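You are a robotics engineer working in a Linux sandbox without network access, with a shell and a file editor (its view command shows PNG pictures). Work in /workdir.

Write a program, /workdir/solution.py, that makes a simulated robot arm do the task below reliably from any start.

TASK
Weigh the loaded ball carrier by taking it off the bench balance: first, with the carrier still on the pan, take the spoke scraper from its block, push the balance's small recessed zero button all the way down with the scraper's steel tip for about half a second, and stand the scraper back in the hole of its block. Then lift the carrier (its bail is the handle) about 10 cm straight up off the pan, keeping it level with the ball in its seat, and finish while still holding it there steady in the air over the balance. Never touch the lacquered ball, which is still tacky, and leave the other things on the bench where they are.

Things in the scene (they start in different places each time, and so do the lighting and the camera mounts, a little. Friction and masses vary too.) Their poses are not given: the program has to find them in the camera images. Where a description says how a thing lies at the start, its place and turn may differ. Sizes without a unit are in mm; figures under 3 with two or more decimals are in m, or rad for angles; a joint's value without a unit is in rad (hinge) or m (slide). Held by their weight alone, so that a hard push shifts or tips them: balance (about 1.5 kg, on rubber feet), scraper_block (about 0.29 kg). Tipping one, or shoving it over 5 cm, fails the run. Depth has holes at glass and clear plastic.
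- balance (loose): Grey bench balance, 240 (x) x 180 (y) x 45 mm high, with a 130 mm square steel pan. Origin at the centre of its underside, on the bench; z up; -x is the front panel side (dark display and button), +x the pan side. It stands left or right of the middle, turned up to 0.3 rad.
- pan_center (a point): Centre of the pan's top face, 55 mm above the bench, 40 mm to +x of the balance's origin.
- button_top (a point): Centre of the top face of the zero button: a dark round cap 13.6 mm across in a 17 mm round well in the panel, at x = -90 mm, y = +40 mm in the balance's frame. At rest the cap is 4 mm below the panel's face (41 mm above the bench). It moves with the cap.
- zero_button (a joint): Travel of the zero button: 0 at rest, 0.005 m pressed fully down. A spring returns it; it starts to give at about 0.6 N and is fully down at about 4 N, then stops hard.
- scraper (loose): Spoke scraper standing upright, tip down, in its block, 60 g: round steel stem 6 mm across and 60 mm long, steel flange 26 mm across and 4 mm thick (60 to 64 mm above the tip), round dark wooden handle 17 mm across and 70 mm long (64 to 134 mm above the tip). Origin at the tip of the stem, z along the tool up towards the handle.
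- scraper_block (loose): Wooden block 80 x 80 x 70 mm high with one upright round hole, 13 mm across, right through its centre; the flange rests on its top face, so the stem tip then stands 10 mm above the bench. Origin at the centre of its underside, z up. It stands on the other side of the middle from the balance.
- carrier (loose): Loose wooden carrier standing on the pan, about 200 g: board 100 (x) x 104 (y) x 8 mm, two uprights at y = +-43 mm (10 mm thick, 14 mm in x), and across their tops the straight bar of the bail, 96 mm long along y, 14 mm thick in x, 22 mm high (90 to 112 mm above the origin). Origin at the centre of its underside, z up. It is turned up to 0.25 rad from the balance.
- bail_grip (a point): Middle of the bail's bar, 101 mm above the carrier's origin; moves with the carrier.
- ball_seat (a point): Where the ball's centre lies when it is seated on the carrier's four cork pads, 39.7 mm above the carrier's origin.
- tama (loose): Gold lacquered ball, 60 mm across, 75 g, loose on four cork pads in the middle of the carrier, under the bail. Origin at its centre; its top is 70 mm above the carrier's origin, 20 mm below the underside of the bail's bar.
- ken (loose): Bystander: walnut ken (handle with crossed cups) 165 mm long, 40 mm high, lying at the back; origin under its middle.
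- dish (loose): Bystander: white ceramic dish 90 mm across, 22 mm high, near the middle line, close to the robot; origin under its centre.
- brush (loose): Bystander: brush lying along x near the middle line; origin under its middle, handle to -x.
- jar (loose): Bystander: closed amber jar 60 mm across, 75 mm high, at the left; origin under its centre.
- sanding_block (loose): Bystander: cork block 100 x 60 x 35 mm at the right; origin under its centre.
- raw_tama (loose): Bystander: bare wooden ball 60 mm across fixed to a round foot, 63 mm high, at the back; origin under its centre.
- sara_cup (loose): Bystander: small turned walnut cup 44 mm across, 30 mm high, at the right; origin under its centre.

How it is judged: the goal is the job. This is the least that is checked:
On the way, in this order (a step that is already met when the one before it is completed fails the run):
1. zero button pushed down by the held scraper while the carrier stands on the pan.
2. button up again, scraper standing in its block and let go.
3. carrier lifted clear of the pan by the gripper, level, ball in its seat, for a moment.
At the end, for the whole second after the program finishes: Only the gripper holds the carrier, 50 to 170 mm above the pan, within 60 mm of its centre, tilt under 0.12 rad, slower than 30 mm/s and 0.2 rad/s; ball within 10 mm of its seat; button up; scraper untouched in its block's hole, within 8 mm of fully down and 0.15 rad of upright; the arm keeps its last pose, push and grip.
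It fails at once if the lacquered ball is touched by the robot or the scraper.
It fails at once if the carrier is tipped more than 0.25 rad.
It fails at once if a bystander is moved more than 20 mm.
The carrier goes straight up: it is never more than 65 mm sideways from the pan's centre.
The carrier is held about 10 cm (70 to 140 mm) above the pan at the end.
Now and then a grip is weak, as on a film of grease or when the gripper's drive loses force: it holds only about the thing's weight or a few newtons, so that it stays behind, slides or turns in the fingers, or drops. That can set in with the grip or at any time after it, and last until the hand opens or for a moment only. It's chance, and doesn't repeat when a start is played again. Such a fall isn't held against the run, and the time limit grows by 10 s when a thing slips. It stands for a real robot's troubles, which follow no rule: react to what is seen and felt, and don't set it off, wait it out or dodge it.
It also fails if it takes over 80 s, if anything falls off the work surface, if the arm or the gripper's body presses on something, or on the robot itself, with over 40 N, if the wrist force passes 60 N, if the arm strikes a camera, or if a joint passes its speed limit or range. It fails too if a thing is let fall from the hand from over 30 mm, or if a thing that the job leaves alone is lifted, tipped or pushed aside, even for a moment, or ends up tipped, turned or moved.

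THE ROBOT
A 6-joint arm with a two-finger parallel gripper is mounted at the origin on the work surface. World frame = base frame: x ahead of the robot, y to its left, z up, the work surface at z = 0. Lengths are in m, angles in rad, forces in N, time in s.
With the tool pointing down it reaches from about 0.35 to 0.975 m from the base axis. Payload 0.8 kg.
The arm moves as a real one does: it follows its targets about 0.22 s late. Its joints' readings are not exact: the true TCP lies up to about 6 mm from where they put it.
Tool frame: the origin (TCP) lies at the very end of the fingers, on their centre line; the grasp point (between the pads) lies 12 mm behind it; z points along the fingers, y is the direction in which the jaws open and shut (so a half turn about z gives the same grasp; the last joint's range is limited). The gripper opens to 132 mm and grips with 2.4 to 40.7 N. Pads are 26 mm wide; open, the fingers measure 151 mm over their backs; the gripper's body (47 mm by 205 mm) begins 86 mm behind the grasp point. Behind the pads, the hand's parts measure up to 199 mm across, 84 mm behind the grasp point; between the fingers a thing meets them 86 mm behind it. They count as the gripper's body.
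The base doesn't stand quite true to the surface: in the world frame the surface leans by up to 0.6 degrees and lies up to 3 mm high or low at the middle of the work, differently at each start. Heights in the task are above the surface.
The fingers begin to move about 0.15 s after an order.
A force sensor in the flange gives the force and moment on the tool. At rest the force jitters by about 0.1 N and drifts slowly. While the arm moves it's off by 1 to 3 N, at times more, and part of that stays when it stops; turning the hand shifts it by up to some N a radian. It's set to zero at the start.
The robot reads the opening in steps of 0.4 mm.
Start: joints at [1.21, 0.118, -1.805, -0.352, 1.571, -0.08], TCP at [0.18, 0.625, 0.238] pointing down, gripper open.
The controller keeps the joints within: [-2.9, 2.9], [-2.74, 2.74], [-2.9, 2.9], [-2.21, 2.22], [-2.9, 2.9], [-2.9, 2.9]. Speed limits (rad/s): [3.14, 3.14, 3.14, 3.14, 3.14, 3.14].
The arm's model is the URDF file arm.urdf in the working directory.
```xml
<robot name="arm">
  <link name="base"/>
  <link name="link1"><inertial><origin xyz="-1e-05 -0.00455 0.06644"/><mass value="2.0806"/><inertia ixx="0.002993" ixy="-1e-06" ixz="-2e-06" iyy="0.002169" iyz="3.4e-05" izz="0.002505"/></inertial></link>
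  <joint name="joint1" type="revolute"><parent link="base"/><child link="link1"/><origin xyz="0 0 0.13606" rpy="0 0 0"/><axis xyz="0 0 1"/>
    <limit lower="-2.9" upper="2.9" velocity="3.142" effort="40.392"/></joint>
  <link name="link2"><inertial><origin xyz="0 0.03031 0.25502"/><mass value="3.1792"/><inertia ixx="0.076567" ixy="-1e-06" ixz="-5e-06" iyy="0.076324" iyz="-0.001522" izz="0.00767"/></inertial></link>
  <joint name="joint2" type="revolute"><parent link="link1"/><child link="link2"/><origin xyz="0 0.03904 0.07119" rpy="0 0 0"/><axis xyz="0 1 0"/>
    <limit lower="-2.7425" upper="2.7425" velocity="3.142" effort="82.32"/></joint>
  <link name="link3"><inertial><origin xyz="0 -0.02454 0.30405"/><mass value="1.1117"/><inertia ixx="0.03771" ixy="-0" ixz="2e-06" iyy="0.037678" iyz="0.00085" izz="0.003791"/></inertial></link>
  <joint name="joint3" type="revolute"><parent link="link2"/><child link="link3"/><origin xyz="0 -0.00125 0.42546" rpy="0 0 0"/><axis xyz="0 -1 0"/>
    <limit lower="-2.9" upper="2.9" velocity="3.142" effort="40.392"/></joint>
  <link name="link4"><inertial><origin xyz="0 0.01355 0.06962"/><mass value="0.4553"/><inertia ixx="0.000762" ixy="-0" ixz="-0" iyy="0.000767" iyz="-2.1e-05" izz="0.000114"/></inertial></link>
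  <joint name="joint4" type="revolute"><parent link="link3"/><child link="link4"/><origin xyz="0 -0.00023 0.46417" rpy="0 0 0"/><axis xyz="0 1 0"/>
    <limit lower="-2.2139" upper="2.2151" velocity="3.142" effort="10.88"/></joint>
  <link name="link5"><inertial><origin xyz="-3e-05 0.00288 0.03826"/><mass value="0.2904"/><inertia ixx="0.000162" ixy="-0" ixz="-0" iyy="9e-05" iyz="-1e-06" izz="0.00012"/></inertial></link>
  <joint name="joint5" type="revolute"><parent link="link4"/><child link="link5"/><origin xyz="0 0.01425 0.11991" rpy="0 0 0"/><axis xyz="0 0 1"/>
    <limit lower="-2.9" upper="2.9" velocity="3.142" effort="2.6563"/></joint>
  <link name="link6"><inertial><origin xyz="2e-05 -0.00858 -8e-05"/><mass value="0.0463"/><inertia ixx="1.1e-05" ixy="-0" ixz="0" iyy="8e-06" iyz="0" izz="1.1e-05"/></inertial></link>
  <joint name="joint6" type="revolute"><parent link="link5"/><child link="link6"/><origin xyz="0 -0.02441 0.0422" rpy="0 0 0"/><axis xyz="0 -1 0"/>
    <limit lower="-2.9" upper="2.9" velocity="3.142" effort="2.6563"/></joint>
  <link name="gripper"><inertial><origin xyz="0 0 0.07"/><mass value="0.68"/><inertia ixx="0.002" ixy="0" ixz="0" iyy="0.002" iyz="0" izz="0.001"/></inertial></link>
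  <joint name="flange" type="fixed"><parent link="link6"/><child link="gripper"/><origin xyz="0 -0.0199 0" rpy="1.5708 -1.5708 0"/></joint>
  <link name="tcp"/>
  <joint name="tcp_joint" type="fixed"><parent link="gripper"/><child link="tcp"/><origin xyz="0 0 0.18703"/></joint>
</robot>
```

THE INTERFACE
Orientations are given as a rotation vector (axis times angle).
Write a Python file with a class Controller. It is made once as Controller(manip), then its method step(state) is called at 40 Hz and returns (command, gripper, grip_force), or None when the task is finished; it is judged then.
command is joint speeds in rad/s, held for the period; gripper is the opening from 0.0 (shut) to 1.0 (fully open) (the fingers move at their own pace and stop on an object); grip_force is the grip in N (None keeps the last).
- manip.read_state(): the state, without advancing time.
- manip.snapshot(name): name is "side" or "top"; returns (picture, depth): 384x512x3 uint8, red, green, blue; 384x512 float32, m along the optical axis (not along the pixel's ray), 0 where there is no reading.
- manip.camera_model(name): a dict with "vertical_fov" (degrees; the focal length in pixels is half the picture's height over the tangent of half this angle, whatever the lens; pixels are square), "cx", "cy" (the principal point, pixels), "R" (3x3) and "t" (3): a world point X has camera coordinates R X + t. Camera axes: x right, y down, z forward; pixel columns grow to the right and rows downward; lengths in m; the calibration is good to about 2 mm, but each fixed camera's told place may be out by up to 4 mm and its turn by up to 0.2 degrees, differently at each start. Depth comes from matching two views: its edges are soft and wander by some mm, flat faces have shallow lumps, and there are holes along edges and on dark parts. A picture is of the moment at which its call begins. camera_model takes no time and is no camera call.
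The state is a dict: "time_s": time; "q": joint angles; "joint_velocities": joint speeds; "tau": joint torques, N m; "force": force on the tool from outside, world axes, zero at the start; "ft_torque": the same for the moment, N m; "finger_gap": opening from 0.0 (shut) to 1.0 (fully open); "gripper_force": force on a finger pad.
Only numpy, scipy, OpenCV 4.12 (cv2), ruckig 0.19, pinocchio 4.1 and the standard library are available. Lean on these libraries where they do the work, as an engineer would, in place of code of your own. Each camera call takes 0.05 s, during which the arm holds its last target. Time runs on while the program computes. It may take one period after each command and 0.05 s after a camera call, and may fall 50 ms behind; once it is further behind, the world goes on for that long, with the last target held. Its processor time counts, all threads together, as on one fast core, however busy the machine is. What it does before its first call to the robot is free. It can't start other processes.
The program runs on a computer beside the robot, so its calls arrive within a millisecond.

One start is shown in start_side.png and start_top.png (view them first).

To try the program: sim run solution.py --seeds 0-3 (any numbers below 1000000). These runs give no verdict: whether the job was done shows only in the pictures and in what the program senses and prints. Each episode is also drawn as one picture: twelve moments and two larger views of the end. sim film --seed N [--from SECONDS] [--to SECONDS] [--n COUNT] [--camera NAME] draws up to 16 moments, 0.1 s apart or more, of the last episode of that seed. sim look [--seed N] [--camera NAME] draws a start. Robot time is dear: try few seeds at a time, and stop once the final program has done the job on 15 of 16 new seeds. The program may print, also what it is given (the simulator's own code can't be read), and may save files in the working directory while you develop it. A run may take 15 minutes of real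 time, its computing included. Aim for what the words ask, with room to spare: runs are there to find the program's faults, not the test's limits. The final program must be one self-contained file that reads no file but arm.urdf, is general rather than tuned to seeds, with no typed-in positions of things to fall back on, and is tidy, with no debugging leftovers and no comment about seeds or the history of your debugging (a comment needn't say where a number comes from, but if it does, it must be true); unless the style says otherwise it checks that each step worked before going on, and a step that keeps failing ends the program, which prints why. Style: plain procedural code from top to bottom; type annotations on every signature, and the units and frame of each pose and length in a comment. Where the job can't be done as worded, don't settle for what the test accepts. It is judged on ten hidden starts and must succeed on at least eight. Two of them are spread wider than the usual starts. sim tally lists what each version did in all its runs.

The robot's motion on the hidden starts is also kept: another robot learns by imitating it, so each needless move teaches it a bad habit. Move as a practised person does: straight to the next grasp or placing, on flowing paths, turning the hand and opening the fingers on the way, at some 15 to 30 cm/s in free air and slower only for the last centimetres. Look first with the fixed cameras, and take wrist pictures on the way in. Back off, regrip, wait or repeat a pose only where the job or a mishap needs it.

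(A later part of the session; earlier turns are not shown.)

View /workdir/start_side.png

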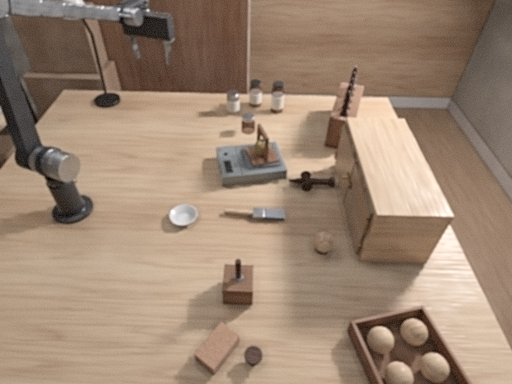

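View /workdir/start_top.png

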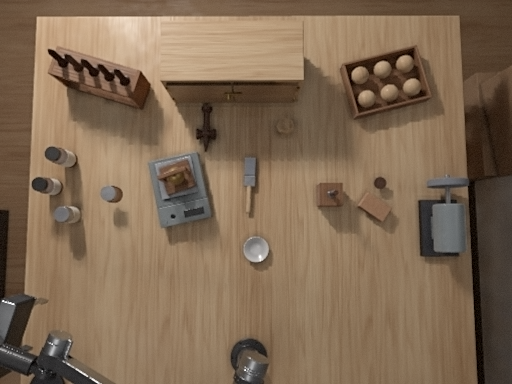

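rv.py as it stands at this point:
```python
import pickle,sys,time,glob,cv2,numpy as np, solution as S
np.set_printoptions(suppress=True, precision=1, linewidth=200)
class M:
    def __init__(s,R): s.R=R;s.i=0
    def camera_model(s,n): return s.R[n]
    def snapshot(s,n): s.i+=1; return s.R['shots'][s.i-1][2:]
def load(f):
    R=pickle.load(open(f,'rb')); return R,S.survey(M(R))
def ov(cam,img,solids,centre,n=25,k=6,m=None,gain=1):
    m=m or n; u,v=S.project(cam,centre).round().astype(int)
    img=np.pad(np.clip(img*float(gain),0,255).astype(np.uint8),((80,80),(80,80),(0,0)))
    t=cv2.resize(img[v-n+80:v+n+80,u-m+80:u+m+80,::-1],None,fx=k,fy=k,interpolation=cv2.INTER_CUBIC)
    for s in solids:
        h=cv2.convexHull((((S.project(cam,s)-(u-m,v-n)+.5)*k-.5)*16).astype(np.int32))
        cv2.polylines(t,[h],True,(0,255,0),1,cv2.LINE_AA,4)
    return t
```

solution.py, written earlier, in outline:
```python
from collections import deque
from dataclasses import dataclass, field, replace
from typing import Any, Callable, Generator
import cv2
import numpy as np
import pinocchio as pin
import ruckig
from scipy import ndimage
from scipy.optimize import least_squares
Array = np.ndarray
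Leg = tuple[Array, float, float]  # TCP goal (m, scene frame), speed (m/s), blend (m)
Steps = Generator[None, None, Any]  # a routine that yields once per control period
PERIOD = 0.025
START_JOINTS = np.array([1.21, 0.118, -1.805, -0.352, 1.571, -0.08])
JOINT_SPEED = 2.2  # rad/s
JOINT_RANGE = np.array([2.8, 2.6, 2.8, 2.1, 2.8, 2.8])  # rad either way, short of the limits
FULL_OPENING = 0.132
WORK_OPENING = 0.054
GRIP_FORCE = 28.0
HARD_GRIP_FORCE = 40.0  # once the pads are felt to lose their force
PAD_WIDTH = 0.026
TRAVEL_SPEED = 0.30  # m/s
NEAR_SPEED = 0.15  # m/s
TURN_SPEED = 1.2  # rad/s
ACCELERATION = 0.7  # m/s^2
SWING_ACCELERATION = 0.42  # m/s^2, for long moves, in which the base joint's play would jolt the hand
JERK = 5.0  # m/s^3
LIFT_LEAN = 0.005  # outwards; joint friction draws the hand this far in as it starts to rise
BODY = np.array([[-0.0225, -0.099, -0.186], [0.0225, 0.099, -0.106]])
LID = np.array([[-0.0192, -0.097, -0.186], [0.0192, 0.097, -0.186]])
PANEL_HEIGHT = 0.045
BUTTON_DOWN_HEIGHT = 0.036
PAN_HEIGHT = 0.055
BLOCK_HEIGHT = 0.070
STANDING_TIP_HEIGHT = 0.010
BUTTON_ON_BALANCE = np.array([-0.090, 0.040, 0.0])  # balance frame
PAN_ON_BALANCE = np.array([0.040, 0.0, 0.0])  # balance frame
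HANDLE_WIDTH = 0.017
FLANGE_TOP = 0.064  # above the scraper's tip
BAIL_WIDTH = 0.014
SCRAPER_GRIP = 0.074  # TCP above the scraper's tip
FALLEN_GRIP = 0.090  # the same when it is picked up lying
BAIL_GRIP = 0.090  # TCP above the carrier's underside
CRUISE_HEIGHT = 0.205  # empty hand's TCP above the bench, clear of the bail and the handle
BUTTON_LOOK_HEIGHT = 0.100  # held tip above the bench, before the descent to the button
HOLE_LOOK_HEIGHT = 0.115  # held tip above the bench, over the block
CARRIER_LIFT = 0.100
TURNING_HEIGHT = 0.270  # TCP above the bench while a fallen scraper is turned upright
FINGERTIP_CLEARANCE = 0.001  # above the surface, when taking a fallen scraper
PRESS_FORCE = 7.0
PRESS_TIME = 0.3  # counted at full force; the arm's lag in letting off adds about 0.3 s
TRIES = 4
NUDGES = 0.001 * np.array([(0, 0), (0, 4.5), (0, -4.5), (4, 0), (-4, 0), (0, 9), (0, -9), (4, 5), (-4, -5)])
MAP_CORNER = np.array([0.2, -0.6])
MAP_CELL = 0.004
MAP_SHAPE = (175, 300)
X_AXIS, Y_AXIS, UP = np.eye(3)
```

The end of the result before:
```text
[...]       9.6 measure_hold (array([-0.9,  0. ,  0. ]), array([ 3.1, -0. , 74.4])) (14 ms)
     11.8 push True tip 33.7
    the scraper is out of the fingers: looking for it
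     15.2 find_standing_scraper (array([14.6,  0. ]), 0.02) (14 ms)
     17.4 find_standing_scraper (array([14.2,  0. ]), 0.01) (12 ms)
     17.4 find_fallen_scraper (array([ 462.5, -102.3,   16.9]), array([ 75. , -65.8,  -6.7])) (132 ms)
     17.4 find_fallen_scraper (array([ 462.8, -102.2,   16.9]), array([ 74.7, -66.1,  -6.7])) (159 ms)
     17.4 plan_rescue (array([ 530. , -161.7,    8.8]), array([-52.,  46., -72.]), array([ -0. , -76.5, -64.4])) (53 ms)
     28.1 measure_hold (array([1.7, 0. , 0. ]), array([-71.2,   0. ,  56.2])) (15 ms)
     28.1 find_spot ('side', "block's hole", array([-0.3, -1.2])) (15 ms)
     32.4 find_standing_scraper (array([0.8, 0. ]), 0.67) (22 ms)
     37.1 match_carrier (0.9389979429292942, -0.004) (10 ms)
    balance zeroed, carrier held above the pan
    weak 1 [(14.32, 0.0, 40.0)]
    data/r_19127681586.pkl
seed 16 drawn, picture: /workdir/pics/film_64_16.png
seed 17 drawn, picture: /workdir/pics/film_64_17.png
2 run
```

```bash
cd /workdir; cat > t17.py <<'E'
from rv import *
from solution import *
R,sc=load('data/r_18877086816.pkl'); s=R['shots'][-1]; t,a=find_fallen_scraper(sc,Shot(s[2],s[3],s[1]['q']))
rig=Rig(None,{},s[1]['q'],*tool_pose(s[1]['q']))
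f,h=S.follow,S.hand_is_clear
def F(j,p,r):
    x=f(j,p,r)
    if x is None: print('limit',p*1000,r[:,2]*100)
    return x
def H(sc,j,s):
    x=h(sc,j,s)
    if not x: print('hit',tool_pose(j)[0]*1000,tool_pose(j)[1][:,2]*100)
    return x
S.follow,S.hand_is_clear=F,H
try: S.plan_rescue(rig,sc,t,a)
except Failure: pass
E
python3 t17.py; sed -n '1,150p;/^def finger_gap/,$p' solution.py | head -420; awk 'length>120' solution.py; wc -l solution.py
```

```bash
cd /workdir; sed -n '/^def take_scraper/,$p' solution.py
```

```text
limit [542.8 112.2 269.7] [ -2.  -68.7 -72.7]
limit [542.8 112.2 269.7] [ -2.  -68.7 -72.7]
limit [542.8 112.2 269.7] [ -2.  -68.7 -72.7]
hit [542.8 112.2   8.8] [ -2.  -68.7 -72.7]
hit [542.8 112.2   8.8] [ -2.  -68.7 -72.7]
hit [542.8 112.2   8.8] [ -2.  -68.7 -72.7]
limit [542.8 112.2 269.7] [ -1.3 -44.2 -89.7]
limit [542.8 112.2 269.7] [ -1.3 -44.2 -89.7]
limit [542.8 112.2 269.7] [ -1.3 -44.2 -89.7]
hit [542.8 112.2   5.5] [ -1.3 -44.2 -89.7]
hit [542.8 112.2   5.5] [ -1.3 -44.2 -89.7]
hit [542.8 112.2   5.5] [ -1.3 -44.2 -89.7]
limit [542.8 112.2 269.7] [ -0.4 -15.7 -98.8]
limit [542.8 112.2 269.7] [ -0.4 -15.7 -98.8]
limit [542.8 112.2 269.7] [ -0.4 -15.7 -98.8]
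limit [ 612.8 -241.   267.2] [-99.5   0.  -10. ]
limit [ 612.8 -241.   267.2] [ 99.5   0.  -10. ]
limit [ 612.8 -241.   267.2] [  0.  -99.5 -10. ]
"""Zero a bench balance with the spoke scraper, then lift the ball carrier off its pan.

Lengths are in m, angles in rad, forces in N and times in s. Three frames are used:
  arm frame    the base frame as the joint readings and the URDF give it;
  scene frame  the base frame as the cameras give it, some mm off the arm frame;
  tool frame   origin at the TCP, z along the fingers, y along the jaws' travel.
The gripper's body is located in the pictures before each fine move, which gives the
shift from the arm frame to the scene frame at that place.
"""

from collections import deque
from dataclasses import dataclass, field, replace
from typing import Any, Callable, Generator

import cv2
import numpy as np
import pinocchio as pin
import ruckig
from scipy import ndimage
from scipy.optimize import least_squares

Array = np.ndarray
Leg = tuple[Array, float, float]  # TCP goal (m, scene frame), speed (m/s), blend (m)
Steps = Generator[None, None, Any]  # a routine that yields once per control period

# Robot
PERIOD = 0.025
START_JOINTS = np.array([1.21, 0.118, -1.805, -0.352, 1.571, -0.08])
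JOINT_SPEED = 2.2  # rad/s
JOINT_RANGE = np.array([2.8, 2.6, 2.8, 2.1, 2.8, 2.8])  # rad either way, short of the limits
FULL_OPENING = 0.132
WORK_OPENING = 0.054
GRIP_FORCE = 28.0
HARD_GRIP_FORCE = 40.0  # once the pads are felt to lose their force
PAD_WIDTH = 0.026
TRAVEL_SPEED = 0.30  # m/s
NEAR_SPEED = 0.15  # m/s
TURN_SPEED = 1.2  # rad/s
ACCELERATION = 0.7  # m/s^2
SWING_ACCELERATION = 0.42  # m/s^2, for long moves, in which the base joint's play would jolt the hand
JERK = 5.0  # m/s^3
LIFT_LEAN = 0.005  # outwards; joint friction draws the hand this far in as it starts to rise
# Visible outline of the gripper's body and of its grey lid, two corners each, tool frame
BODY = np.array([[-0.0225, -0.099, -0.186], [0.0225, 0.099, -0.106]])
LID = np.array([[-0.0192, -0.097, -0.186], [0.0192, 0.097, -0.186]])

# Things: heights above the bench
PANEL_HEIGHT = 0.045
BUTTON_DOWN_HEIGHT = 0.036
PAN_HEIGHT = 0.055
BLOCK_HEIGHT = 0.070
STANDING_TIP_HEIGHT = 0.010
BUTTON_ON_BALANCE = np.array([-0.090, 0.040, 0.0])  # balance frame
PAN_ON_BALANCE = np.array([0.040, 0.0, 0.0])  # balance frame
HANDLE_WIDTH = 0.017
FLANGE_TOP = 0.064  # above the scraper's tip
BAIL_WIDTH = 0.014

# Plan
SCRAPER_GRIP = 0.074  # TCP above the scraper's tip
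FALLEN_GRIP = 0.090  # the same when it is picked up lying
BAIL_GRIP = 0.090  # TCP above the carrier's underside
CRUISE_HEIGHT = 0.205  # empty hand's TCP above the bench, clear of the bail and the handle
BUTTON_LOOK_HEIGHT = 0.100  # held tip above the bench, before the descent to the button
HOLE_LOOK_HEIGHT = 0.115  # held tip above the bench, over the block
CARRIER_LIFT = 0.100
TURNING_HEIGHT = 0.270  # TCP above the bench while a fallen scraper is turned upright
FINGERTIP_CLEARANCE = 0.001  # above the surface, when taking a fallen scraper
PRESS_FORCE = 7.0
PRESS_TIME = 0.3  # counted at full force; the arm's lag in letting off adds about 0.3 s
TRIES = 4
# Aims tried in turn after a miss: x, y in the scene frame; mostly along y, where the side camera sees least
NUDGES = 0.001 * np.array([(0, 0), (0, 4.5), (0, -4.5), (4, 0), (-4, 0), (0, 9), (0, -9), (4, 5), (-4, -5)])

# Height map of the bench, scene frame
MAP_CORNER = np.array([0.2, -0.6])
MAP_CELL = 0.004
MAP_SHAPE = (175, 300)

X_AXIS, Y_AXIS, UP = np.eye(3)
CIRCLE = np.array([[np.cos(a), np.sin(a), 0.0] for a in np.arange(16) * np.pi / 8])
CUBE = np.array([[i, j, k] for i in (0, 1) for j in (0, 1) for k in (0, 1)], dtype=float)
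EDGE_SOFTNESS = 0.9  # pixels

MODEL = pin.buildModelFromUrdf("arm.urdf")
DATA = MODEL.createData()
TCP = MODEL.getFrameId("tcp")


class Failure(Exception):
    """The job cannot go on; the message says why."""


class Dropped(Exception):
    """The scraper is no longer between the fingers."""


@dataclass
class Camera:
    name: str
    focal: float  # pixels
    centre: Array  # pixels
    rotation: Array  # scene frame to camera frame
    translation: Array  # m, camera frame
    depth_scale: float = 1.0
    background: Array = field(default_factory=lambda: np.zeros(0))  # first picture, without the scraper


@dataclass
class Shot:
    picture: Array
    depth: Array  # m
    joints: Array  # rad, at the picture's moment


@dataclass
class Scene:
    """What the cameras have found; all in m and rad, scene frame."""

    top: Camera
    side: Camera
    bench: Array  # (a, b, c) of the surface z = a x + b y + c
    heights: Array  # height map at the start, above the bench
    balance: Array  # x, y, yaw
    button: Array  # x, y
    carrier: Array  # x, y, yaw
    hole: Array  # x, y of the block's hole
    handle_contrast: float  # of the standing scraper in the first side picture
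    block_shift: Array = field(default_factory=lambda: np.zeros(3))  # scene minus arm frame, at the block
    balance_shift: Array = field(default_factory=lambda: np.zeros(3))  # the same at the balance


@dataclass
class Hold:
    """How the scraper sits in the hand, tool frame."""

    tip: Array  # m
    axis: Array  # unit vector from the tip towards the handle


@dataclass
class Rig:
    """The robot's latest readings and what it is being told to do."""

    manip: Any
    state: dict
    joints: Array  # rad, the servo's target
    position: Array  # m, wanted TCP, arm frame
    rotation: Array  # wanted tool orientation, arm frame
    opening: float = FULL_OPENING  # m
def finger_gap(rig: Rig) -> float:
    return rig.state["finger_gap"] * FULL_OPENING


def require_scraper(rig: Rig) -> None:
    if finger_gap(rig) < HANDLE_WIDTH / 2:
        raise Dropped


def grips_firmly(rig: Rig) -> bool:
    return rig.state["gripper_force"] > 0.7 * GRIP_FORCE


def upward_force(rig: Rig, samples: int = 3) -> float:
    return float(np.mean(list(rig.lifts)[-samples:]))


def wait(seconds: float) -> Steps:
    for _ in range(round(seconds / PERIOD)):
        yield


def settle(rig: Rig, tolerance: float = 0.003) -> Steps:
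    """Let the lagging arm come within `tolerance` of its target."""
    for _ in range(round(0.8 / PERIOD)):
        if np.linalg.norm(tool_pose(rig.state["q"])[0] - rig.position) < tolerance:
            return
        yield


def ease(share: float) -> float:
    share = min(max(share, 0.0), 1.0)
    return share * share * (3 - 2 * share)


def stroke(length: float, speed: float) -> Array:
    """Distance covered after each period of a jerk-limited move from rest to rest."""
    request, trajectory = ruckig.InputParameter(1), ruckig.Trajectory(1)
    request.target_position = [length]
    request.max_velocity, request.max_jerk = [speed], [JERK]
    request.max_acceleration = [SWING_ACCELERATION if length > 0.14 else ACCELERATION]
    ruckig.Ruckig(1).calculate(request, trajectory)
    times = np.arange(1, np.ceil(trajectory.duration / PERIOD) + 2) * PERIOD
    return np.array([trajectory.at_time(min(time, trajectory.duration))[0][0] for time in times])


def move(rig: Rig, legs: list[Leg], rotation: Array | None = None) -> Steps:
    """Take the TCP along straight legs.

    Each leg sets in when the one before has `blend` m left, which rounds the corner.
    The hand turns to `rotation` during the leg that goes furthest sideways.
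    """
    first_rotation = rig.rotation
    twist = np.zeros(3) if rotation is None else pin.log3(rotation @ first_rotation.T)
    corners = [rig.position] + [goal - rig.shift for goal, _, _ in legs]
    spans = np.diff(corners, axis=0)
    lengths = np.maximum(np.linalg.norm(spans, axis=1), 1e-6)
    turning = int(np.hypot(*spans[:, :2].T).argmax())
    schedule, start = [], 0
    for index, (_, speed, blend) in enumerate(legs):
        if index == turning and twist.any():
            speed = min(speed, lengths[index] / max(np.linalg.norm(twist) / TURN_SPEED, 1e-3))
        covered = stroke(lengths[index], speed)
        schedule.append((start + np.arange(len(covered)), covered / lengths[index]))
        start += int(np.searchsorted(covered, lengths[index] - blend - 1e-9))
    for tick in range(1, max(ticks[-1] for ticks, _ in schedule) + 1):
        shares = np.array([np.interp(tick, ticks, done, left=0.0) for ticks, done in schedule])
        rig.position = corners[0] + shares @ spans
        rig.rotation = pin.exp3(twist * ease(np.interp(tick, schedule[turning][0][[0, -1]], (0, 1)))) @ first_rotation
        yield


def lower(rig: Rig, goal: Array, slow: tuple[float, float, float], stop_force: float) -> Steps:
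    """Descend to `goal` (TCP, scene frame), drawing level with it early; True if something resists.

    `slow` is (upper z, lower z, speed) of the stretch in which a contact is expected.
    """
    start, end = rig.position.copy(), goal - rig.shift
    upper, bottom = slow[0] - rig.shift[2], slow[1] - rig.shift[2]
    speed, time = 0.0, 0.0
    while rig.position[2] > end[2]:
        if upward_force(rig) > stop_force:
            return True
        z = rig.position[2]
        from_slow = max(z - upper, bottom - z, 0.0)
        speed = min(
            speed + ACCELERATION * PERIOD, NEAR_SPEED,
            np.sqrt(slow[2] ** 2 + ACCELERATION * from_slow), np.sqrt(0.005 ** 2 + ACCELERATION * (z - end[2])),
        )
        time += PERIOD
        level = start[:2] + (end - start)[:2] * ease(time / 0.35)
        rig.position = np.r_[level, max(z - speed * PERIOD, end[2])]
        yield
    return False


def follow(joints: Array, position: Array, rotation: Array) -> Array | None:
    """The joint angles after a straight move to a tool pose (arm frame); None if it passes a limit."""
    start, first_rotation = tool_pose(joints)
    twist = pin.log3(rotation @ first_rotation.T)
    for share in np.linspace(0.125, 1.0, 8):
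        joints = solve_joints(joints, start + share * (position - start), pin.exp3(share * twist) @ first_rotation)
        if (np.abs(joints) > JOINT_RANGE).any() or abs(np.sin(joints[4])) < 0.3:
            return None
    return joints


def hand_is_clear(scene: Scene, joints: Array, shift: Array) -> bool:
    """Whether the gripper's body and the wrist stay above the things on the bench."""
    position, rotation = tool_pose(joints)
    face = np.array([(x, y, -0.096) for x in (-0.03, 0.0, 0.03) for y in np.linspace(-0.11, 0.11, 12)])
    body = position + np.vstack([face, face - 0.045 * UP, face - 0.09 * UP]) @ rotation.T
    wrist = np.linspace(DATA.oMi[4].translation, DATA.oMi[6].translation, 6)
    points = np.vstack([body, *(rod(point, 0.09, -0.045, -0.045) for point in wrist)]) + shift
    above = points[:, 2] - points[:, :2] @ scene.bench[:2] - scene.bench[2]
    return bool((above > height_at(ndimage.maximum_filter(scene.heights, 5), points) + 0.005).all())


def grasp_rotation(rig: Rig, goal: Array, rotation: Array) -> Array:
    """`rotation` or its half turn about the fingers: the nearer one that the last joint can reach."""
    options = [rotation, rotation @ turn(np.pi)]
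    options.sort(key=lambda option: np.linalg.norm(pin.log3(option @ rig.rotation.T)))
    return options[0] if follow(rig.joints, goal - rig.shift, options[0]) is not None else options[1]


def close_on(rig: Rig, width: float) -> Steps:
    """Shut the fingers; True if they hold something of this width firmly."""
    rig.opening = 0.0
    firm = 0
    for _ in range(round(1.0 / PERIOD)):
        yield
        firm = firm + 1 if grips_firmly(rig) else 0
        if firm >= 4:
            rig.holding = True
            return abs(finger_gap(rig) - width) < 0.004
    return False


def let_go(rig: Rig) -> Steps:
    rig.opening, rig.grip_force, rig.holding = WORK_OPENING, GRIP_FORCE, False
    for _ in range(round(1.0 / PERIOD)):
        yield
        if finger_gap(rig) > WORK_OPENING - 0.012:
            return
    raise Failure("the fingers do not open")


def straight_up(rig: Rig, z: float) -> Array:
    """The point at height `z` over the wanted TCP, scene frame."""
    return np.r_[(rig.position + rig.shift)[:2], z]


def lift_off(rig: Rig, z: float, speed: float, blend: float = 0.0) -> list[Leg]:
    """Legs that raise what is held straight up to TCP height `z` (scene frame) after a descent."""
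    here = rig.position + rig.shift
    leaning = here + LIFT_LEAN * np.r_[here[:2] / np.hypot(*here[:2]), 0.0]
    return [(leaning, speed, 0.9 * LIFT_LEAN), (np.r_[leaning[:2], z], speed, blend)]


def tcp_for_tip(rig: Rig, hold: Hold, tip: Array) -> Array:
    """Where the TCP must be for the held scraper's tip to be at `tip`, scene frame."""
    return tip - rig.rotation @ hold.tip


def tip_height(rig: Rig, scene: Scene, hold: Hold) -> float:
    """Height of the held scraper's tip above the bench, by the joint readings."""
    position, rotation = tool_pose(rig.state["q"])
    tip = position + rig.shift + rotation @ hold.tip
    return tip[2] - on_bench(scene.bench, tip, 0.0)[2]


def way_round_carrier(scene: Scene, start: Array, end: Array) -> list[Leg]:
    """A leg past the balance's front if the straight way (scene frame) comes near the bail."""
    line = (np.linspace(start, end, 60)[:, :2] - scene.carrier[:2]) @ turn(scene.carrier[2])[:2, :2]
    if np.hypot(line[:, 0], np.maximum(np.abs(line[:, 1]) - 0.05, 0.0)).min() > 0.075:
        return []
    towards_block = np.sign(scene.hole[1] - scene.balance[1])
    corner = scene.balance[:2] + turn(scene.balance[2])[:2, :2] @ (-0.075, 0.085 * towards_block)
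    return [(np.r_[corner, (start[2] + end[2]) / 2], TRAVEL_SPEED, 0.085)]


# ---------------------------------------------------------------- the scraper


def grip_scraper(rig: Rig, scene: Scene, grip: float) -> Steps:
    """Centre the hand on the standing scraper and shut it `grip` m above the tip; a Hold or None."""
    yield from settle(rig)
    locate_hand(rig, scene, take_shot(rig, scene.top), take_shot(rig, scene.side))
    scene.block_shift = rig.shift
    tip = on_bench(scene.bench, scene.hole, STANDING_TIP_HEIGHT)
    yield from move(rig, [(tip + grip * UP, NEAR_SPEED, 0.0)])
    yield from wait(0.1)
    if not (yield from close_on(rig, HANDLE_WIDTH)):
        return None
    return hold_of(rig, tip, UP)


def hold_of(rig: Rig, tip: Array, axis: Array) -> Hold:
    """The Hold just taken on a scraper that lay at `tip` along `axis`, scene frame."""
    position, rotation = tool_pose(rig.state["q"])
    centred = np.array([1.0, 0.0, 1.0])
    along = rotation.T @ axis * centred
    return Hold(rotation.T @ (tip - position - rig.shift) * centred, along / np.linalg.norm(along))


def take_scraper(rig: Rig, scene: Scene) -> Steps:
    """Draw the scraper out of its block; returns its Hold."""
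    rig.opening = WORK_OPENING
    grip = SCRAPER_GRIP
    for _ in range(TRIES):
        look = on_bench(scene.bench, scene.hole, STANDING_TIP_HEIGHT + SCRAPER_GRIP + 0.030)
        above = on_bench(scene.bench, scene.hole, CRUISE_HEIGHT)
        rotation = grasp_rotation(rig, look, pointing_down(0.0))
        legs = [(look, NEAR_SPEED, 0.0)]
        if np.linalg.norm((look - rig.position - rig.shift)[:2]) > 0.02:
            legs.insert(0, (above, TRAVEL_SPEED, 0.035))
        yield from move(rig, legs, rotation)
        hold = yield from grip_scraper(rig, scene, grip)
        if hold is None:
            print("no firm grip on the scraper: gripping again")
            grip += 0.007 if finger_gap(rig) > HANDLE_WIDTH + 0.004 else 0.0  # the fingers met the flange
            yield from let_go(rig)
            continue
        drawn = tcp_for_tip(rig, hold, on_bench(scene.bench, scene.hole, HOLE_LOOK_HEIGHT))
        yield from move(rig, lift_off(rig, drawn[2], TRAVEL_SPEED))
        slide = review_hold(rig, scene, hold, take_shot(rig, scene.side))
        if slide < 0.010 and grips_firmly(rig):
            return hold
        print("the scraper is slipping: setting it back for a new grip")
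        yield from stand_scraper(rig, scene, hold)
        require_standing(rig, scene)
    raise Failure("the scraper cannot be gripped firmly")


def push_down(rig: Rig, scene: Scene, hold: Hold, place: Array) -> Steps:
    """Press with the tip at `place` (x, y, scene frame); True if the button went fully down under it."""
    free = upward_force(rig, 8)
    panel = tcp_for_tip(rig, hold, on_bench(scene.bench, place, PANEL_HEIGHT))
    deepest = panel - (0.024 + slack(hold)) * UP
    first_touch = tip_height(rig, scene, hold)
    for _ in lower(rig, deepest, (panel[2] + 0.003, deepest[2], 0.016), free + 4.0):
        if upward_force(rig) < free + 1.8:
            first_touch = tip_height(rig, scene, hold)
        yield
    held = 0.0
    for _ in range(round(2.0 / PERIOD)):
        require_scraper(rig)
        force = upward_force(rig) - free
        held += PERIOD if force > PRESS_FORCE - 1.5 else 0.0
        if held > PRESS_TIME:
            stop = tip_height(rig, scene, hold)
            gave_like_spring = 0.0014 < first_touch - stop < 0.0065 and stop < PANEL_HEIGHT
            surely_in_well = stop + slack(hold) < (PANEL_HEIGHT + BUTTON_DOWN_HEIGHT) / 2
            return gave_like_spring or surely_in_well
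        rig.position = rig.position - UP * np.clip(0.002 * (PRESS_FORCE - force), -0.01, 0.01) * PERIOD
        yield
    return False


def press_button(rig: Rig, scene: Scene, hold: Hold) -> Steps:
    """Carry the scraper to the balance and push the zero button down; ends with the tip on it."""
    above = tcp_for_tip(rig, hold, on_bench(scene.bench, scene.button, BUTTON_LOOK_HEIGHT))
    yield from move(rig, way_round_carrier(scene, rig.position + rig.shift, above) + [(above, TRAVEL_SPEED, 0.0)])
    for attempt, nudge in enumerate(NUDGES):
        yield from settle(rig)
        top_shot, side_shot = take_shot(rig, scene.top), take_shot(rig, scene.side)
        locate_hand(rig, scene, top_shot, side_shot)
        scene.balance_shift = rig.shift
        if attempt == 0:
            # The empty hole shows where the stem stood more sharply than the standing scraper did.
    parts, axes = ([LID, BODY], np.array([X_AXIS, Y_AXIS])) if camera.name == "top" else ([BODY], np.array([X_AXIS, UP]))
1254 solution.py
```

```text
def take_scraper(rig: Rig, scene: Scene) -> Steps:
    """Draw the scraper out of its block; returns its Hold."""
    rig.opening = WORK_OPENING
    grip = SCRAPER_GRIP
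    for _ in range(TRIES):
        look = on_bench(scene.bench, scene.hole, STANDING_TIP_HEIGHT + SCRAPER_GRIP + 0.030)
        above = on_bench(scene.bench, scene.hole, CRUISE_HEIGHT)
        rotation = grasp_rotation(rig, look, pointing_down(0.0))
        legs = [(look, NEAR_SPEED, 0.0)]
        if np.linalg.norm((look - rig.position - rig.shift)[:2]) > 0.02:
            legs.insert(0, (above, TRAVEL_SPEED, 0.035))
        yield from move(rig, legs, rotation)
        hold = yield from grip_scraper(rig, scene, grip)
        if hold is None:
            print("no firm grip on the scraper: gripping again")
            grip += 0.007 if finger_gap(rig) > HANDLE_WIDTH + 0.004 else 0.0  # the fingers met the flange
            yield from let_go(rig)
            continue
        drawn = tcp_for_tip(rig, hold, on_bench(scene.bench, scene.hole, HOLE_LOOK_HEIGHT))
        yield from move(rig, lift_off(rig, drawn[2], TRAVEL_SPEED))
        slide = review_hold(rig, scene, hold, take_shot(rig, scene.side))
        if slide < 0.010 and grips_firmly(rig):
            return hold
        print("the scraper is slipping: setting it back for a new grip")
        yield from stand_scraper(rig, scene, hold)
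        require_standing(rig, scene)
    raise Failure("the scraper cannot be gripped firmly")


def push_down(rig: Rig, scene: Scene, hold: Hold, place: Array) -> Steps:
    """Press with the tip at `place` (x, y, scene frame); True if the button went fully down under it."""
    free = upward_force(rig, 8)
    panel = tcp_for_tip(rig, hold, on_bench(scene.bench, place, PANEL_HEIGHT))
    deepest = panel - (0.024 + slack(hold)) * UP
    first_touch = tip_height(rig, scene, hold)
    for _ in lower(rig, deepest, (panel[2] + 0.003, deepest[2], 0.016), free + 4.0):
        if upward_force(rig) < free + 1.8:
            first_touch = tip_height(rig, scene, hold)
        yield
    held = 0.0
    for _ in range(round(2.0 / PERIOD)):
        require_scraper(rig)
        force = upward_force(rig) - free
        held += PERIOD if force > PRESS_FORCE - 1.5 else 0.0
        if held > PRESS_TIME:
            stop = tip_height(rig, scene, hold)
            gave_like_spring = 0.0014 < first_touch - stop < 0.0065 and stop < PANEL_HEIGHT
            surely_in_well = stop + slack(hold) < (PANEL_HEIGHT + BUTTON_DOWN_HEIGHT) / 2
            return gave_like_spring or surely_in_well
        rig.position = rig.position - UP * np.clip(0.002 * (PRESS_FORCE - force), -0.01, 0.01) * PERIOD
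        yield
    return False


def press_button(rig: Rig, scene: Scene, hold: Hold) -> Steps:
    """Carry the scraper to the balance and push the zero button down; ends with the tip on it."""
    above = tcp_for_tip(rig, hold, on_bench(scene.bench, scene.button, BUTTON_LOOK_HEIGHT))
    yield from move(rig, way_round_carrier(scene, rig.position + rig.shift, above) + [(above, TRAVEL_SPEED, 0.0)])
    for attempt, nudge in enumerate(NUDGES):
        yield from settle(rig)
        top_shot, side_shot = take_shot(rig, scene.top), take_shot(rig, scene.side)
        locate_hand(rig, scene, top_shot, side_shot)
        scene.balance_shift = rig.shift
        if attempt == 0:
            # The empty hole shows where the stem stood more sharply than the standing scraper did.
            rim = on_bench(scene.bench, scene.hole, BLOCK_HEIGHT)
            error = find_spot(scene.top, top_shot.picture, "block's hole", rim, 0.013, 0.012)[1] - scene.hole[1]
            scene.hole[1] += error
            hold.tip = hold.tip + rig.rotation.T @ (error * Y_AXIS)
        review_hold(rig, scene, hold, side_shot)
        if (yield from push_down(rig, scene, hold, scene.button + nudge)):
            return
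        print("the button did not go down: aiming again")
        above = tcp_for_tip(rig, hold, on_bench(scene.bench, scene.button, PANEL_HEIGHT + 0.030))
        yield from move(rig, lift_off(rig, above[2], NEAR_SPEED))
    raise Failure("the zero button cannot be pushed down")


def carry_to_block(rig: Rig, scene: Scene, hold: Hold) -> Steps:
    """From the button, bring the scraper back over its hole."""
    above = tcp_for_tip(rig, hold, on_bench(scene.bench, scene.hole, HOLE_LOOK_HEIGHT))
    rig.shift = scene.block_shift
    legs = lift_off(rig, above[2], TRAVEL_SPEED, 0.035)
    yield from move(rig, legs + way_round_carrier(scene, legs[-1][0], above) + [(above, TRAVEL_SPEED, 0.0)])


def straighten(rig: Rig, scene: Scene, hold: Hold) -> Steps:
    """Above the block, look at the held scraper and turn the hand until it hangs upright."""
    for _ in range(TRIES):
        yield from settle(rig)
        shot = take_shot(rig, scene.side)
        review_hold(rig, scene, hold, shot)
        axis = rig.rotation @ hold.axis
        if axis[2] > np.cos(0.05):
            return shot
        rotation = pin.Quaternion.FromTwoVectors(axis, UP).matrix() @ rig.rotation
        if rotation[2, 2] > 0.0:
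            break
        above = on_bench(scene.bench, scene.hole, HOLE_LOOK_HEIGHT) - rotation @ hold.tip
        yield from move(rig, [(above, NEAR_SPEED, 0.0)], rotation)
    raise Failure("the scraper cannot be brought upright")


def insert_stem(rig: Rig, scene: Scene, hold: Hold, place: Array) -> Steps:
    """Lower the stem at `place` (x, y, scene frame); True if it went down the hole."""
    entry = tcp_for_tip(rig, hold, on_bench(scene.bench, place, BLOCK_HEIGHT))
    seated = entry - (BLOCK_HEIGHT - STANDING_TIP_HEIGHT - 0.002) * UP
    stop_force = upward_force(rig, 8) + 3.5
    blocked = yield from lower(rig, seated, (entry[2] + 0.004, entry[2] - 0.012, 0.028), stop_force)
    if blocked:
        yield from wait(0.35)
        if upward_force(rig) < stop_force - 1.5:  # it only grazed the rim
            z = rig.position[2] + rig.shift[2]
            blocked = yield from lower(rig, seated, (z, z - 0.015, 0.028), stop_force)
    return not blocked or BLOCK_HEIGHT - tip_height(rig, scene, hold) > max(0.040, slack(hold) + 0.006)


def stand_scraper(rig: Rig, scene: Scene, hold: Hold) -> Steps:
    """From above the block, put the stem down the hole and let go."""
    for nudge in NUDGES:
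        shot = yield from straighten(rig, scene, hold)
        rim = on_bench(scene.bench, scene.hole, BLOCK_HEIGHT)
        moved = find_spot(scene.side, shot.picture, "block's hole", rim, 0.013, 0.009)[0] - scene.hole[0]
        scene.hole[0] += moved / 2 if abs(moved) < 0.004 else moved  # shading shifts each sighting a little
        if (yield from insert_stem(rig, scene, hold, scene.hole + nudge)):
            yield from wait(0.15)
            yield from let_go(rig)
            return
        print("the stem missed the hole: aiming again")
        above = tcp_for_tip(rig, hold, rim + 0.035 * UP)
        yield from move(rig, lift_off(rig, above[2], NEAR_SPEED))
    raise Failure("the scraper's stem does not go into the hole")


def sight_standing_scraper(rig: Rig, scene: Scene) -> bool:
    """Whether the scraper stands in its block; if so, its place there is noted."""
    place, contrast = find_standing_scraper(scene.side, take_shot(rig, scene.side).picture, scene.bench, scene.hole)
    if contrast < 0.45 * scene.handle_contrast or abs(place[0] - scene.hole[0]) > 0.010:
        return False
    scene.hole = place
    return True


def require_standing(rig: Rig, scene: Scene) -> None:
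    if not sight_standing_scraper(rig, scene):
        raise Dropped


def step_aside(rig: Rig, scene: Scene, place: Array) -> Steps:
    """Raise the empty hand and take it to `place` (x, y, scene frame), out of the top camera's way."""
    aside = on_bench(scene.bench, place, TURNING_HEIGHT)
    legs = [(straight_up(rig, aside[2]), TRAVEL_SPEED, 0.05), (aside, TRAVEL_SPEED, 0.0)]
    yield from move(rig, legs, grasp_rotation(rig, aside, pointing_down(0.0)))
    yield from settle(rig, 0.01)


def plan_rescue(rig: Rig, scene: Scene, tip: Array, axis: Array) -> tuple[Array, Array, Array]:
    """Grip point (scene frame) and tool orientations for picking the lying scraper up and standing it.

    The hand leans towards the handle's end for the grip, so that it leans the other way
    by the rest of a right angle once the scraper is upright.
    """
    jaws = np.cross(UP, axis) / np.linalg.norm(np.cross(UP, axis))
    upright = pin.Quaternion.FromTwoVectors(axis, UP).matrix()
    plans = []
    for lean in (0.7, 0.4, 0.1):
        fingers = np.cos(lean) * np.cross(jaws, axis) - np.sin(lean) * axis
        grip = tip + FALLEN_GRIP * axis + (PAD_WIDTH / 2 * np.sin(lean) + FINGERTIP_CLEARANCE - 0.0115) * UP
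        high = on_bench(scene.bench, grip, TURNING_HEIGHT)
        over_block = on_bench(scene.bench, scene.hole, TURNING_HEIGHT)
        seated = on_bench(scene.bench, scene.hole, STANDING_TIP_HEIGHT + FALLEN_GRIP)
        for sign in (1, -1):
            pick = np.column_stack([np.cross(sign * jaws, fingers), sign * jaws, fingers])
            back = -upright @ fingers
            for bearing, penalty in ((0.0, 0.0), (np.pi, 1.0), (np.pi / 2, 4.0)):  # best seen from the side first
                stand = turn(bearing - np.arctan2(back[1], back[0])) @ upright @ pick
                joints, travel = rig.joints, 0.0
                for goal, rotation in ((high, pick), (grip, pick), (high, pick), (over_block, stand), (seated, stand)):
                    reached = follow(joints, goal - rig.shift, rotation)
                    if reached is None or not hand_is_clear(scene, reached, rig.shift):
                        break
                    joints, travel = reached, travel + np.abs(reached - joints).max()
                else:
                    plans.append((travel + penalty, grip, pick, stand))
        if plans:
            return min(plans, key=lambda plan: plan[0])[1:]
    raise Failure("the fallen scraper lies where the hand cannot take it")


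def stand_fallen_scraper(rig: Rig, scene: Scene, tip: Array, axis: Array) -> Steps:
    """Pick up the scraper lying at `tip` along `axis` (scene frame) and stand it in its block."""
    rig.shift = scene.block_shift
    grip, pick, stand = plan_rescue(rig, scene, tip, axis)
    high = on_bench(scene.bench, grip, TURNING_HEIGHT)
    rig.opening = 0.040
    yield from move(rig, [(high, TRAVEL_SPEED, 0.0), (grip + 0.04 * UP, TRAVEL_SPEED, 0.0)], pick)
    yield from settle(rig)
    below = grip - 0.012 * UP
    if (yield from lower(rig, below, (grip[2] + 0.010, below[2], 0.016), upward_force(rig, 8) + 3.0)):
        rig.shift = np.r_[rig.shift[:2], grip[2] - FINGERTIP_CLEARANCE - tool_pose(rig.state["q"])[0][2]]
        yield from move(rig, [(grip, NEAR_SPEED, 0.0)])
    yield from wait(0.4)
    if not (yield from close_on(rig, HANDLE_WIDTH)):
        raise Dropped
    hold = hold_of(rig, tip, axis)
    rig.shift = scene.block_shift
    above = on_bench(scene.bench, scene.hole, HOLE_LOOK_HEIGHT) - stand @ hold.tip
    legs = [(high, TRAVEL_SPEED, 0.02), (np.r_[above[:2], high[2]], TRAVEL_SPEED, 0.0), (above, NEAR_SPEED, 0.0)]
    yield from move(rig, legs, stand)
    yield from stand_scraper(rig, scene, hold)
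    withdrawn = rig.position + rig.shift - 0.04 * rig.rotation[:, 2]
    clear = on_bench(scene.bench, scene.hole, CRUISE_HEIGHT + 0.02)
    legs = [(withdrawn, NEAR_SPEED, 0.02), (np.r_[withdrawn[:2], clear[2]], TRAVEL_SPEED, 0.02)]
    yield from move(rig, legs)
    yield from move(rig, [(clear, TRAVEL_SPEED, 0.0)], grasp_rotation(rig, clear, pointing_down(0.0)))
    require_standing(rig, scene)


def rescue_scraper(rig: Rig, scene: Scene) -> Steps:
    """After a drop, see to it that the scraper stands in its block again."""
    yield from let_go(rig)
    here = rig.position + rig.shift
    if np.linalg.norm(here[:2] - scene.hole) < 0.04 and sight_standing_scraper(rig, scene):
        return
    yield from step_aside(rig, scene, np.array([0.28, np.copysign(0.42, here[1])]))
    if sight_standing_scraper(rig, scene):
        return
    tip, axis = find_fallen_scraper(scene, take_shot(rig, scene.top))
    for _ in range(TRIES):
        before = tip
        tip, axis = find_fallen_scraper(scene, take_shot(rig, scene.top))
        if np.linalg.norm(tip - before) < 0.003:
            break
        yield from wait(0.7)  # still rolling
    yield from stand_fallen_scraper(rig, scene, tip, axis)


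def zero_balance(rig: Rig, scene: Scene) -> Steps:
    """Press the zero button with the scraper and stand the scraper back in its block."""
    pressed = dropped = False
    for _ in range(TRIES):
        try:
            if dropped:
                yield from rescue_scraper(rig, scene)
            if not pressed:
                hold = yield from take_scraper(rig, scene)
                yield from press_button(rig, scene, hold)
                pressed = True
                yield from carry_to_block(rig, scene, hold)
                yield from stand_scraper(rig, scene, hold)
                require_standing(rig, scene)
            return
        except Dropped:
            print("the scraper is out of the fingers: looking for it")
            dropped = True
    raise Failure("the scraper keeps slipping out of the fingers")


# ---------------------------------------------------------------- the carrier


def grip_bail(rig: Rig, scene: Scene, carrier: Array) -> Steps:
    """Bring the open hand down round the bail of the carrier at (x, y, yaw), scene frame."""
    rig.shift = scene.balance_shift
    grip = on_bench(scene.bench, carrier, PAN_HEIGHT + BAIL_GRIP)
    above = on_bench(scene.bench, carrier, CRUISE_HEIGHT)
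    legs = [(above, TRAVEL_SPEED, 0.022), (grip, NEAR_SPEED, 0.0)]
    if rig.position[2] + rig.shift[2] < above[2] - 0.01:
        legs.insert(0, (straight_up(rig, above[2]), TRAVEL_SPEED, 0.040))
    yield from move(rig, legs, grasp_rotation(rig, grip, pointing_down(carrier[2])))
    yield from wait(0.15)


def raise_carrier(rig: Rig, scene: Scene, carrier: Array) -> Steps:
    """Lift the gripped carrier; True if it then hangs firmly where it should."""
    start = tool_pose(rig.state["q"])[0]
    for _ in move(rig, lift_off(rig, rig.position[2] + rig.shift[2] + CARRIER_LIFT, 0.10)):
        yield
        if not grips_firmly(rig) or finger_gap(rig) < BAIL_WIDTH / 2:
            return False
    yield from settle(rig, 0.002)
    shot = take_shot(rig, scene.side)
    origin = on_bench(scene.bench, carrier, PAN_HEIGHT) + tool_pose(shot.joints)[0] - start
    likeness, sunk = match_carrier(scene, shot.picture, origin, carrier[2])
    yield
    if not grips_firmly(rig) or finger_gap(rig) < BAIL_WIDTH / 2 or sunk > 0.005:
        return False
    if likeness < 0.6:
        raise Failure("the lifted carrier does not look as it did with the ball in its seat")
    return True


def lift_carrier(rig: Rig, scene: Scene) -> Steps:
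    """Lift the carrier off the pan by its bail and hold it there."""
    carrier = scene.carrier  # x, y, yaw, scene frame
    yield from grip_bail(rig, scene, carrier)
    for _ in range(TRIES):
        grip = on_bench(scene.bench, carrier, PAN_HEIGHT + BAIL_GRIP)
        if (yield from close_on(rig, BAIL_WIDTH)) and (yield from raise_carrier(rig, scene, carrier)):
            return
        print("no firm grip on the bail: gripping again")
        for _ in lower(rig, grip, (grip[2] + 0.015, grip[2], 0.04), upward_force(rig, 8) + 7.0):
            if finger_gap(rig) < BAIL_WIDTH / 2:
                break
            yield
        yield from wait(0.2)
        stayed_in_hand = finger_gap(rig) > BAIL_WIDTH / 2
        yield from let_go(rig)
        if stayed_in_hand:
            yield from move(rig, [(grip, NEAR_SPEED, 0.0)])
            yield from settle(rig, 0.002)
            continue
        yield from step_aside(rig, scene, carrier[:2] + (0.0, np.copysign(0.20, scene.hole[1] - carrier[1])))
        carrier = find_carrier(scene.top, take_shot(rig, scene.top).picture, scene.bench, scene.balance)
        yield from grip_bail(rig, scene, carrier)
    raise Failure("the carrier cannot be held firmly")


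def job(rig: Rig) -> Steps:
    scene = survey(rig.manip)
    yield from zero_balance(rig, scene)
    yield from lift_carrier(rig, scene)
    print("balance zeroed, carrier held above the pan")


class Controller:
    """Runs `job` one period at a time and turns its wanted tool pose into joint speeds."""

    def __init__(self, manip: Any) -> None:
        cv2.setNumThreads(1)
        self.rig = Rig(manip, {}, START_JOINTS.copy(), *tool_pose(START_JOINTS))
        self.steps = job(self.rig)

    def step(self, state: dict) -> tuple[Array, float, float] | None:
        rig = self.rig
        rig.state = state
        rig.lifts.append(state["force"][2])
        if rig.holding and not grips_firmly(rig):
            rig.grip_force = HARD_GRIP_FORCE
        try:
            next(self.steps)
        except StopIteration:
            return None
        except Failure as failure:
            print(f"giving up: {failure}")
            return None
        speeds = (solve_joints(rig.joints, rig.position, rig.rotation) - rig.joints) / PERIOD
        speeds /= max(1.0, np.abs(speeds).max() / JOINT_SPEED)
        rig.joints = rig.joints + speeds * PERIOD
        return speeds, rig.opening / FULL_OPENING, rig.grip_force
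```

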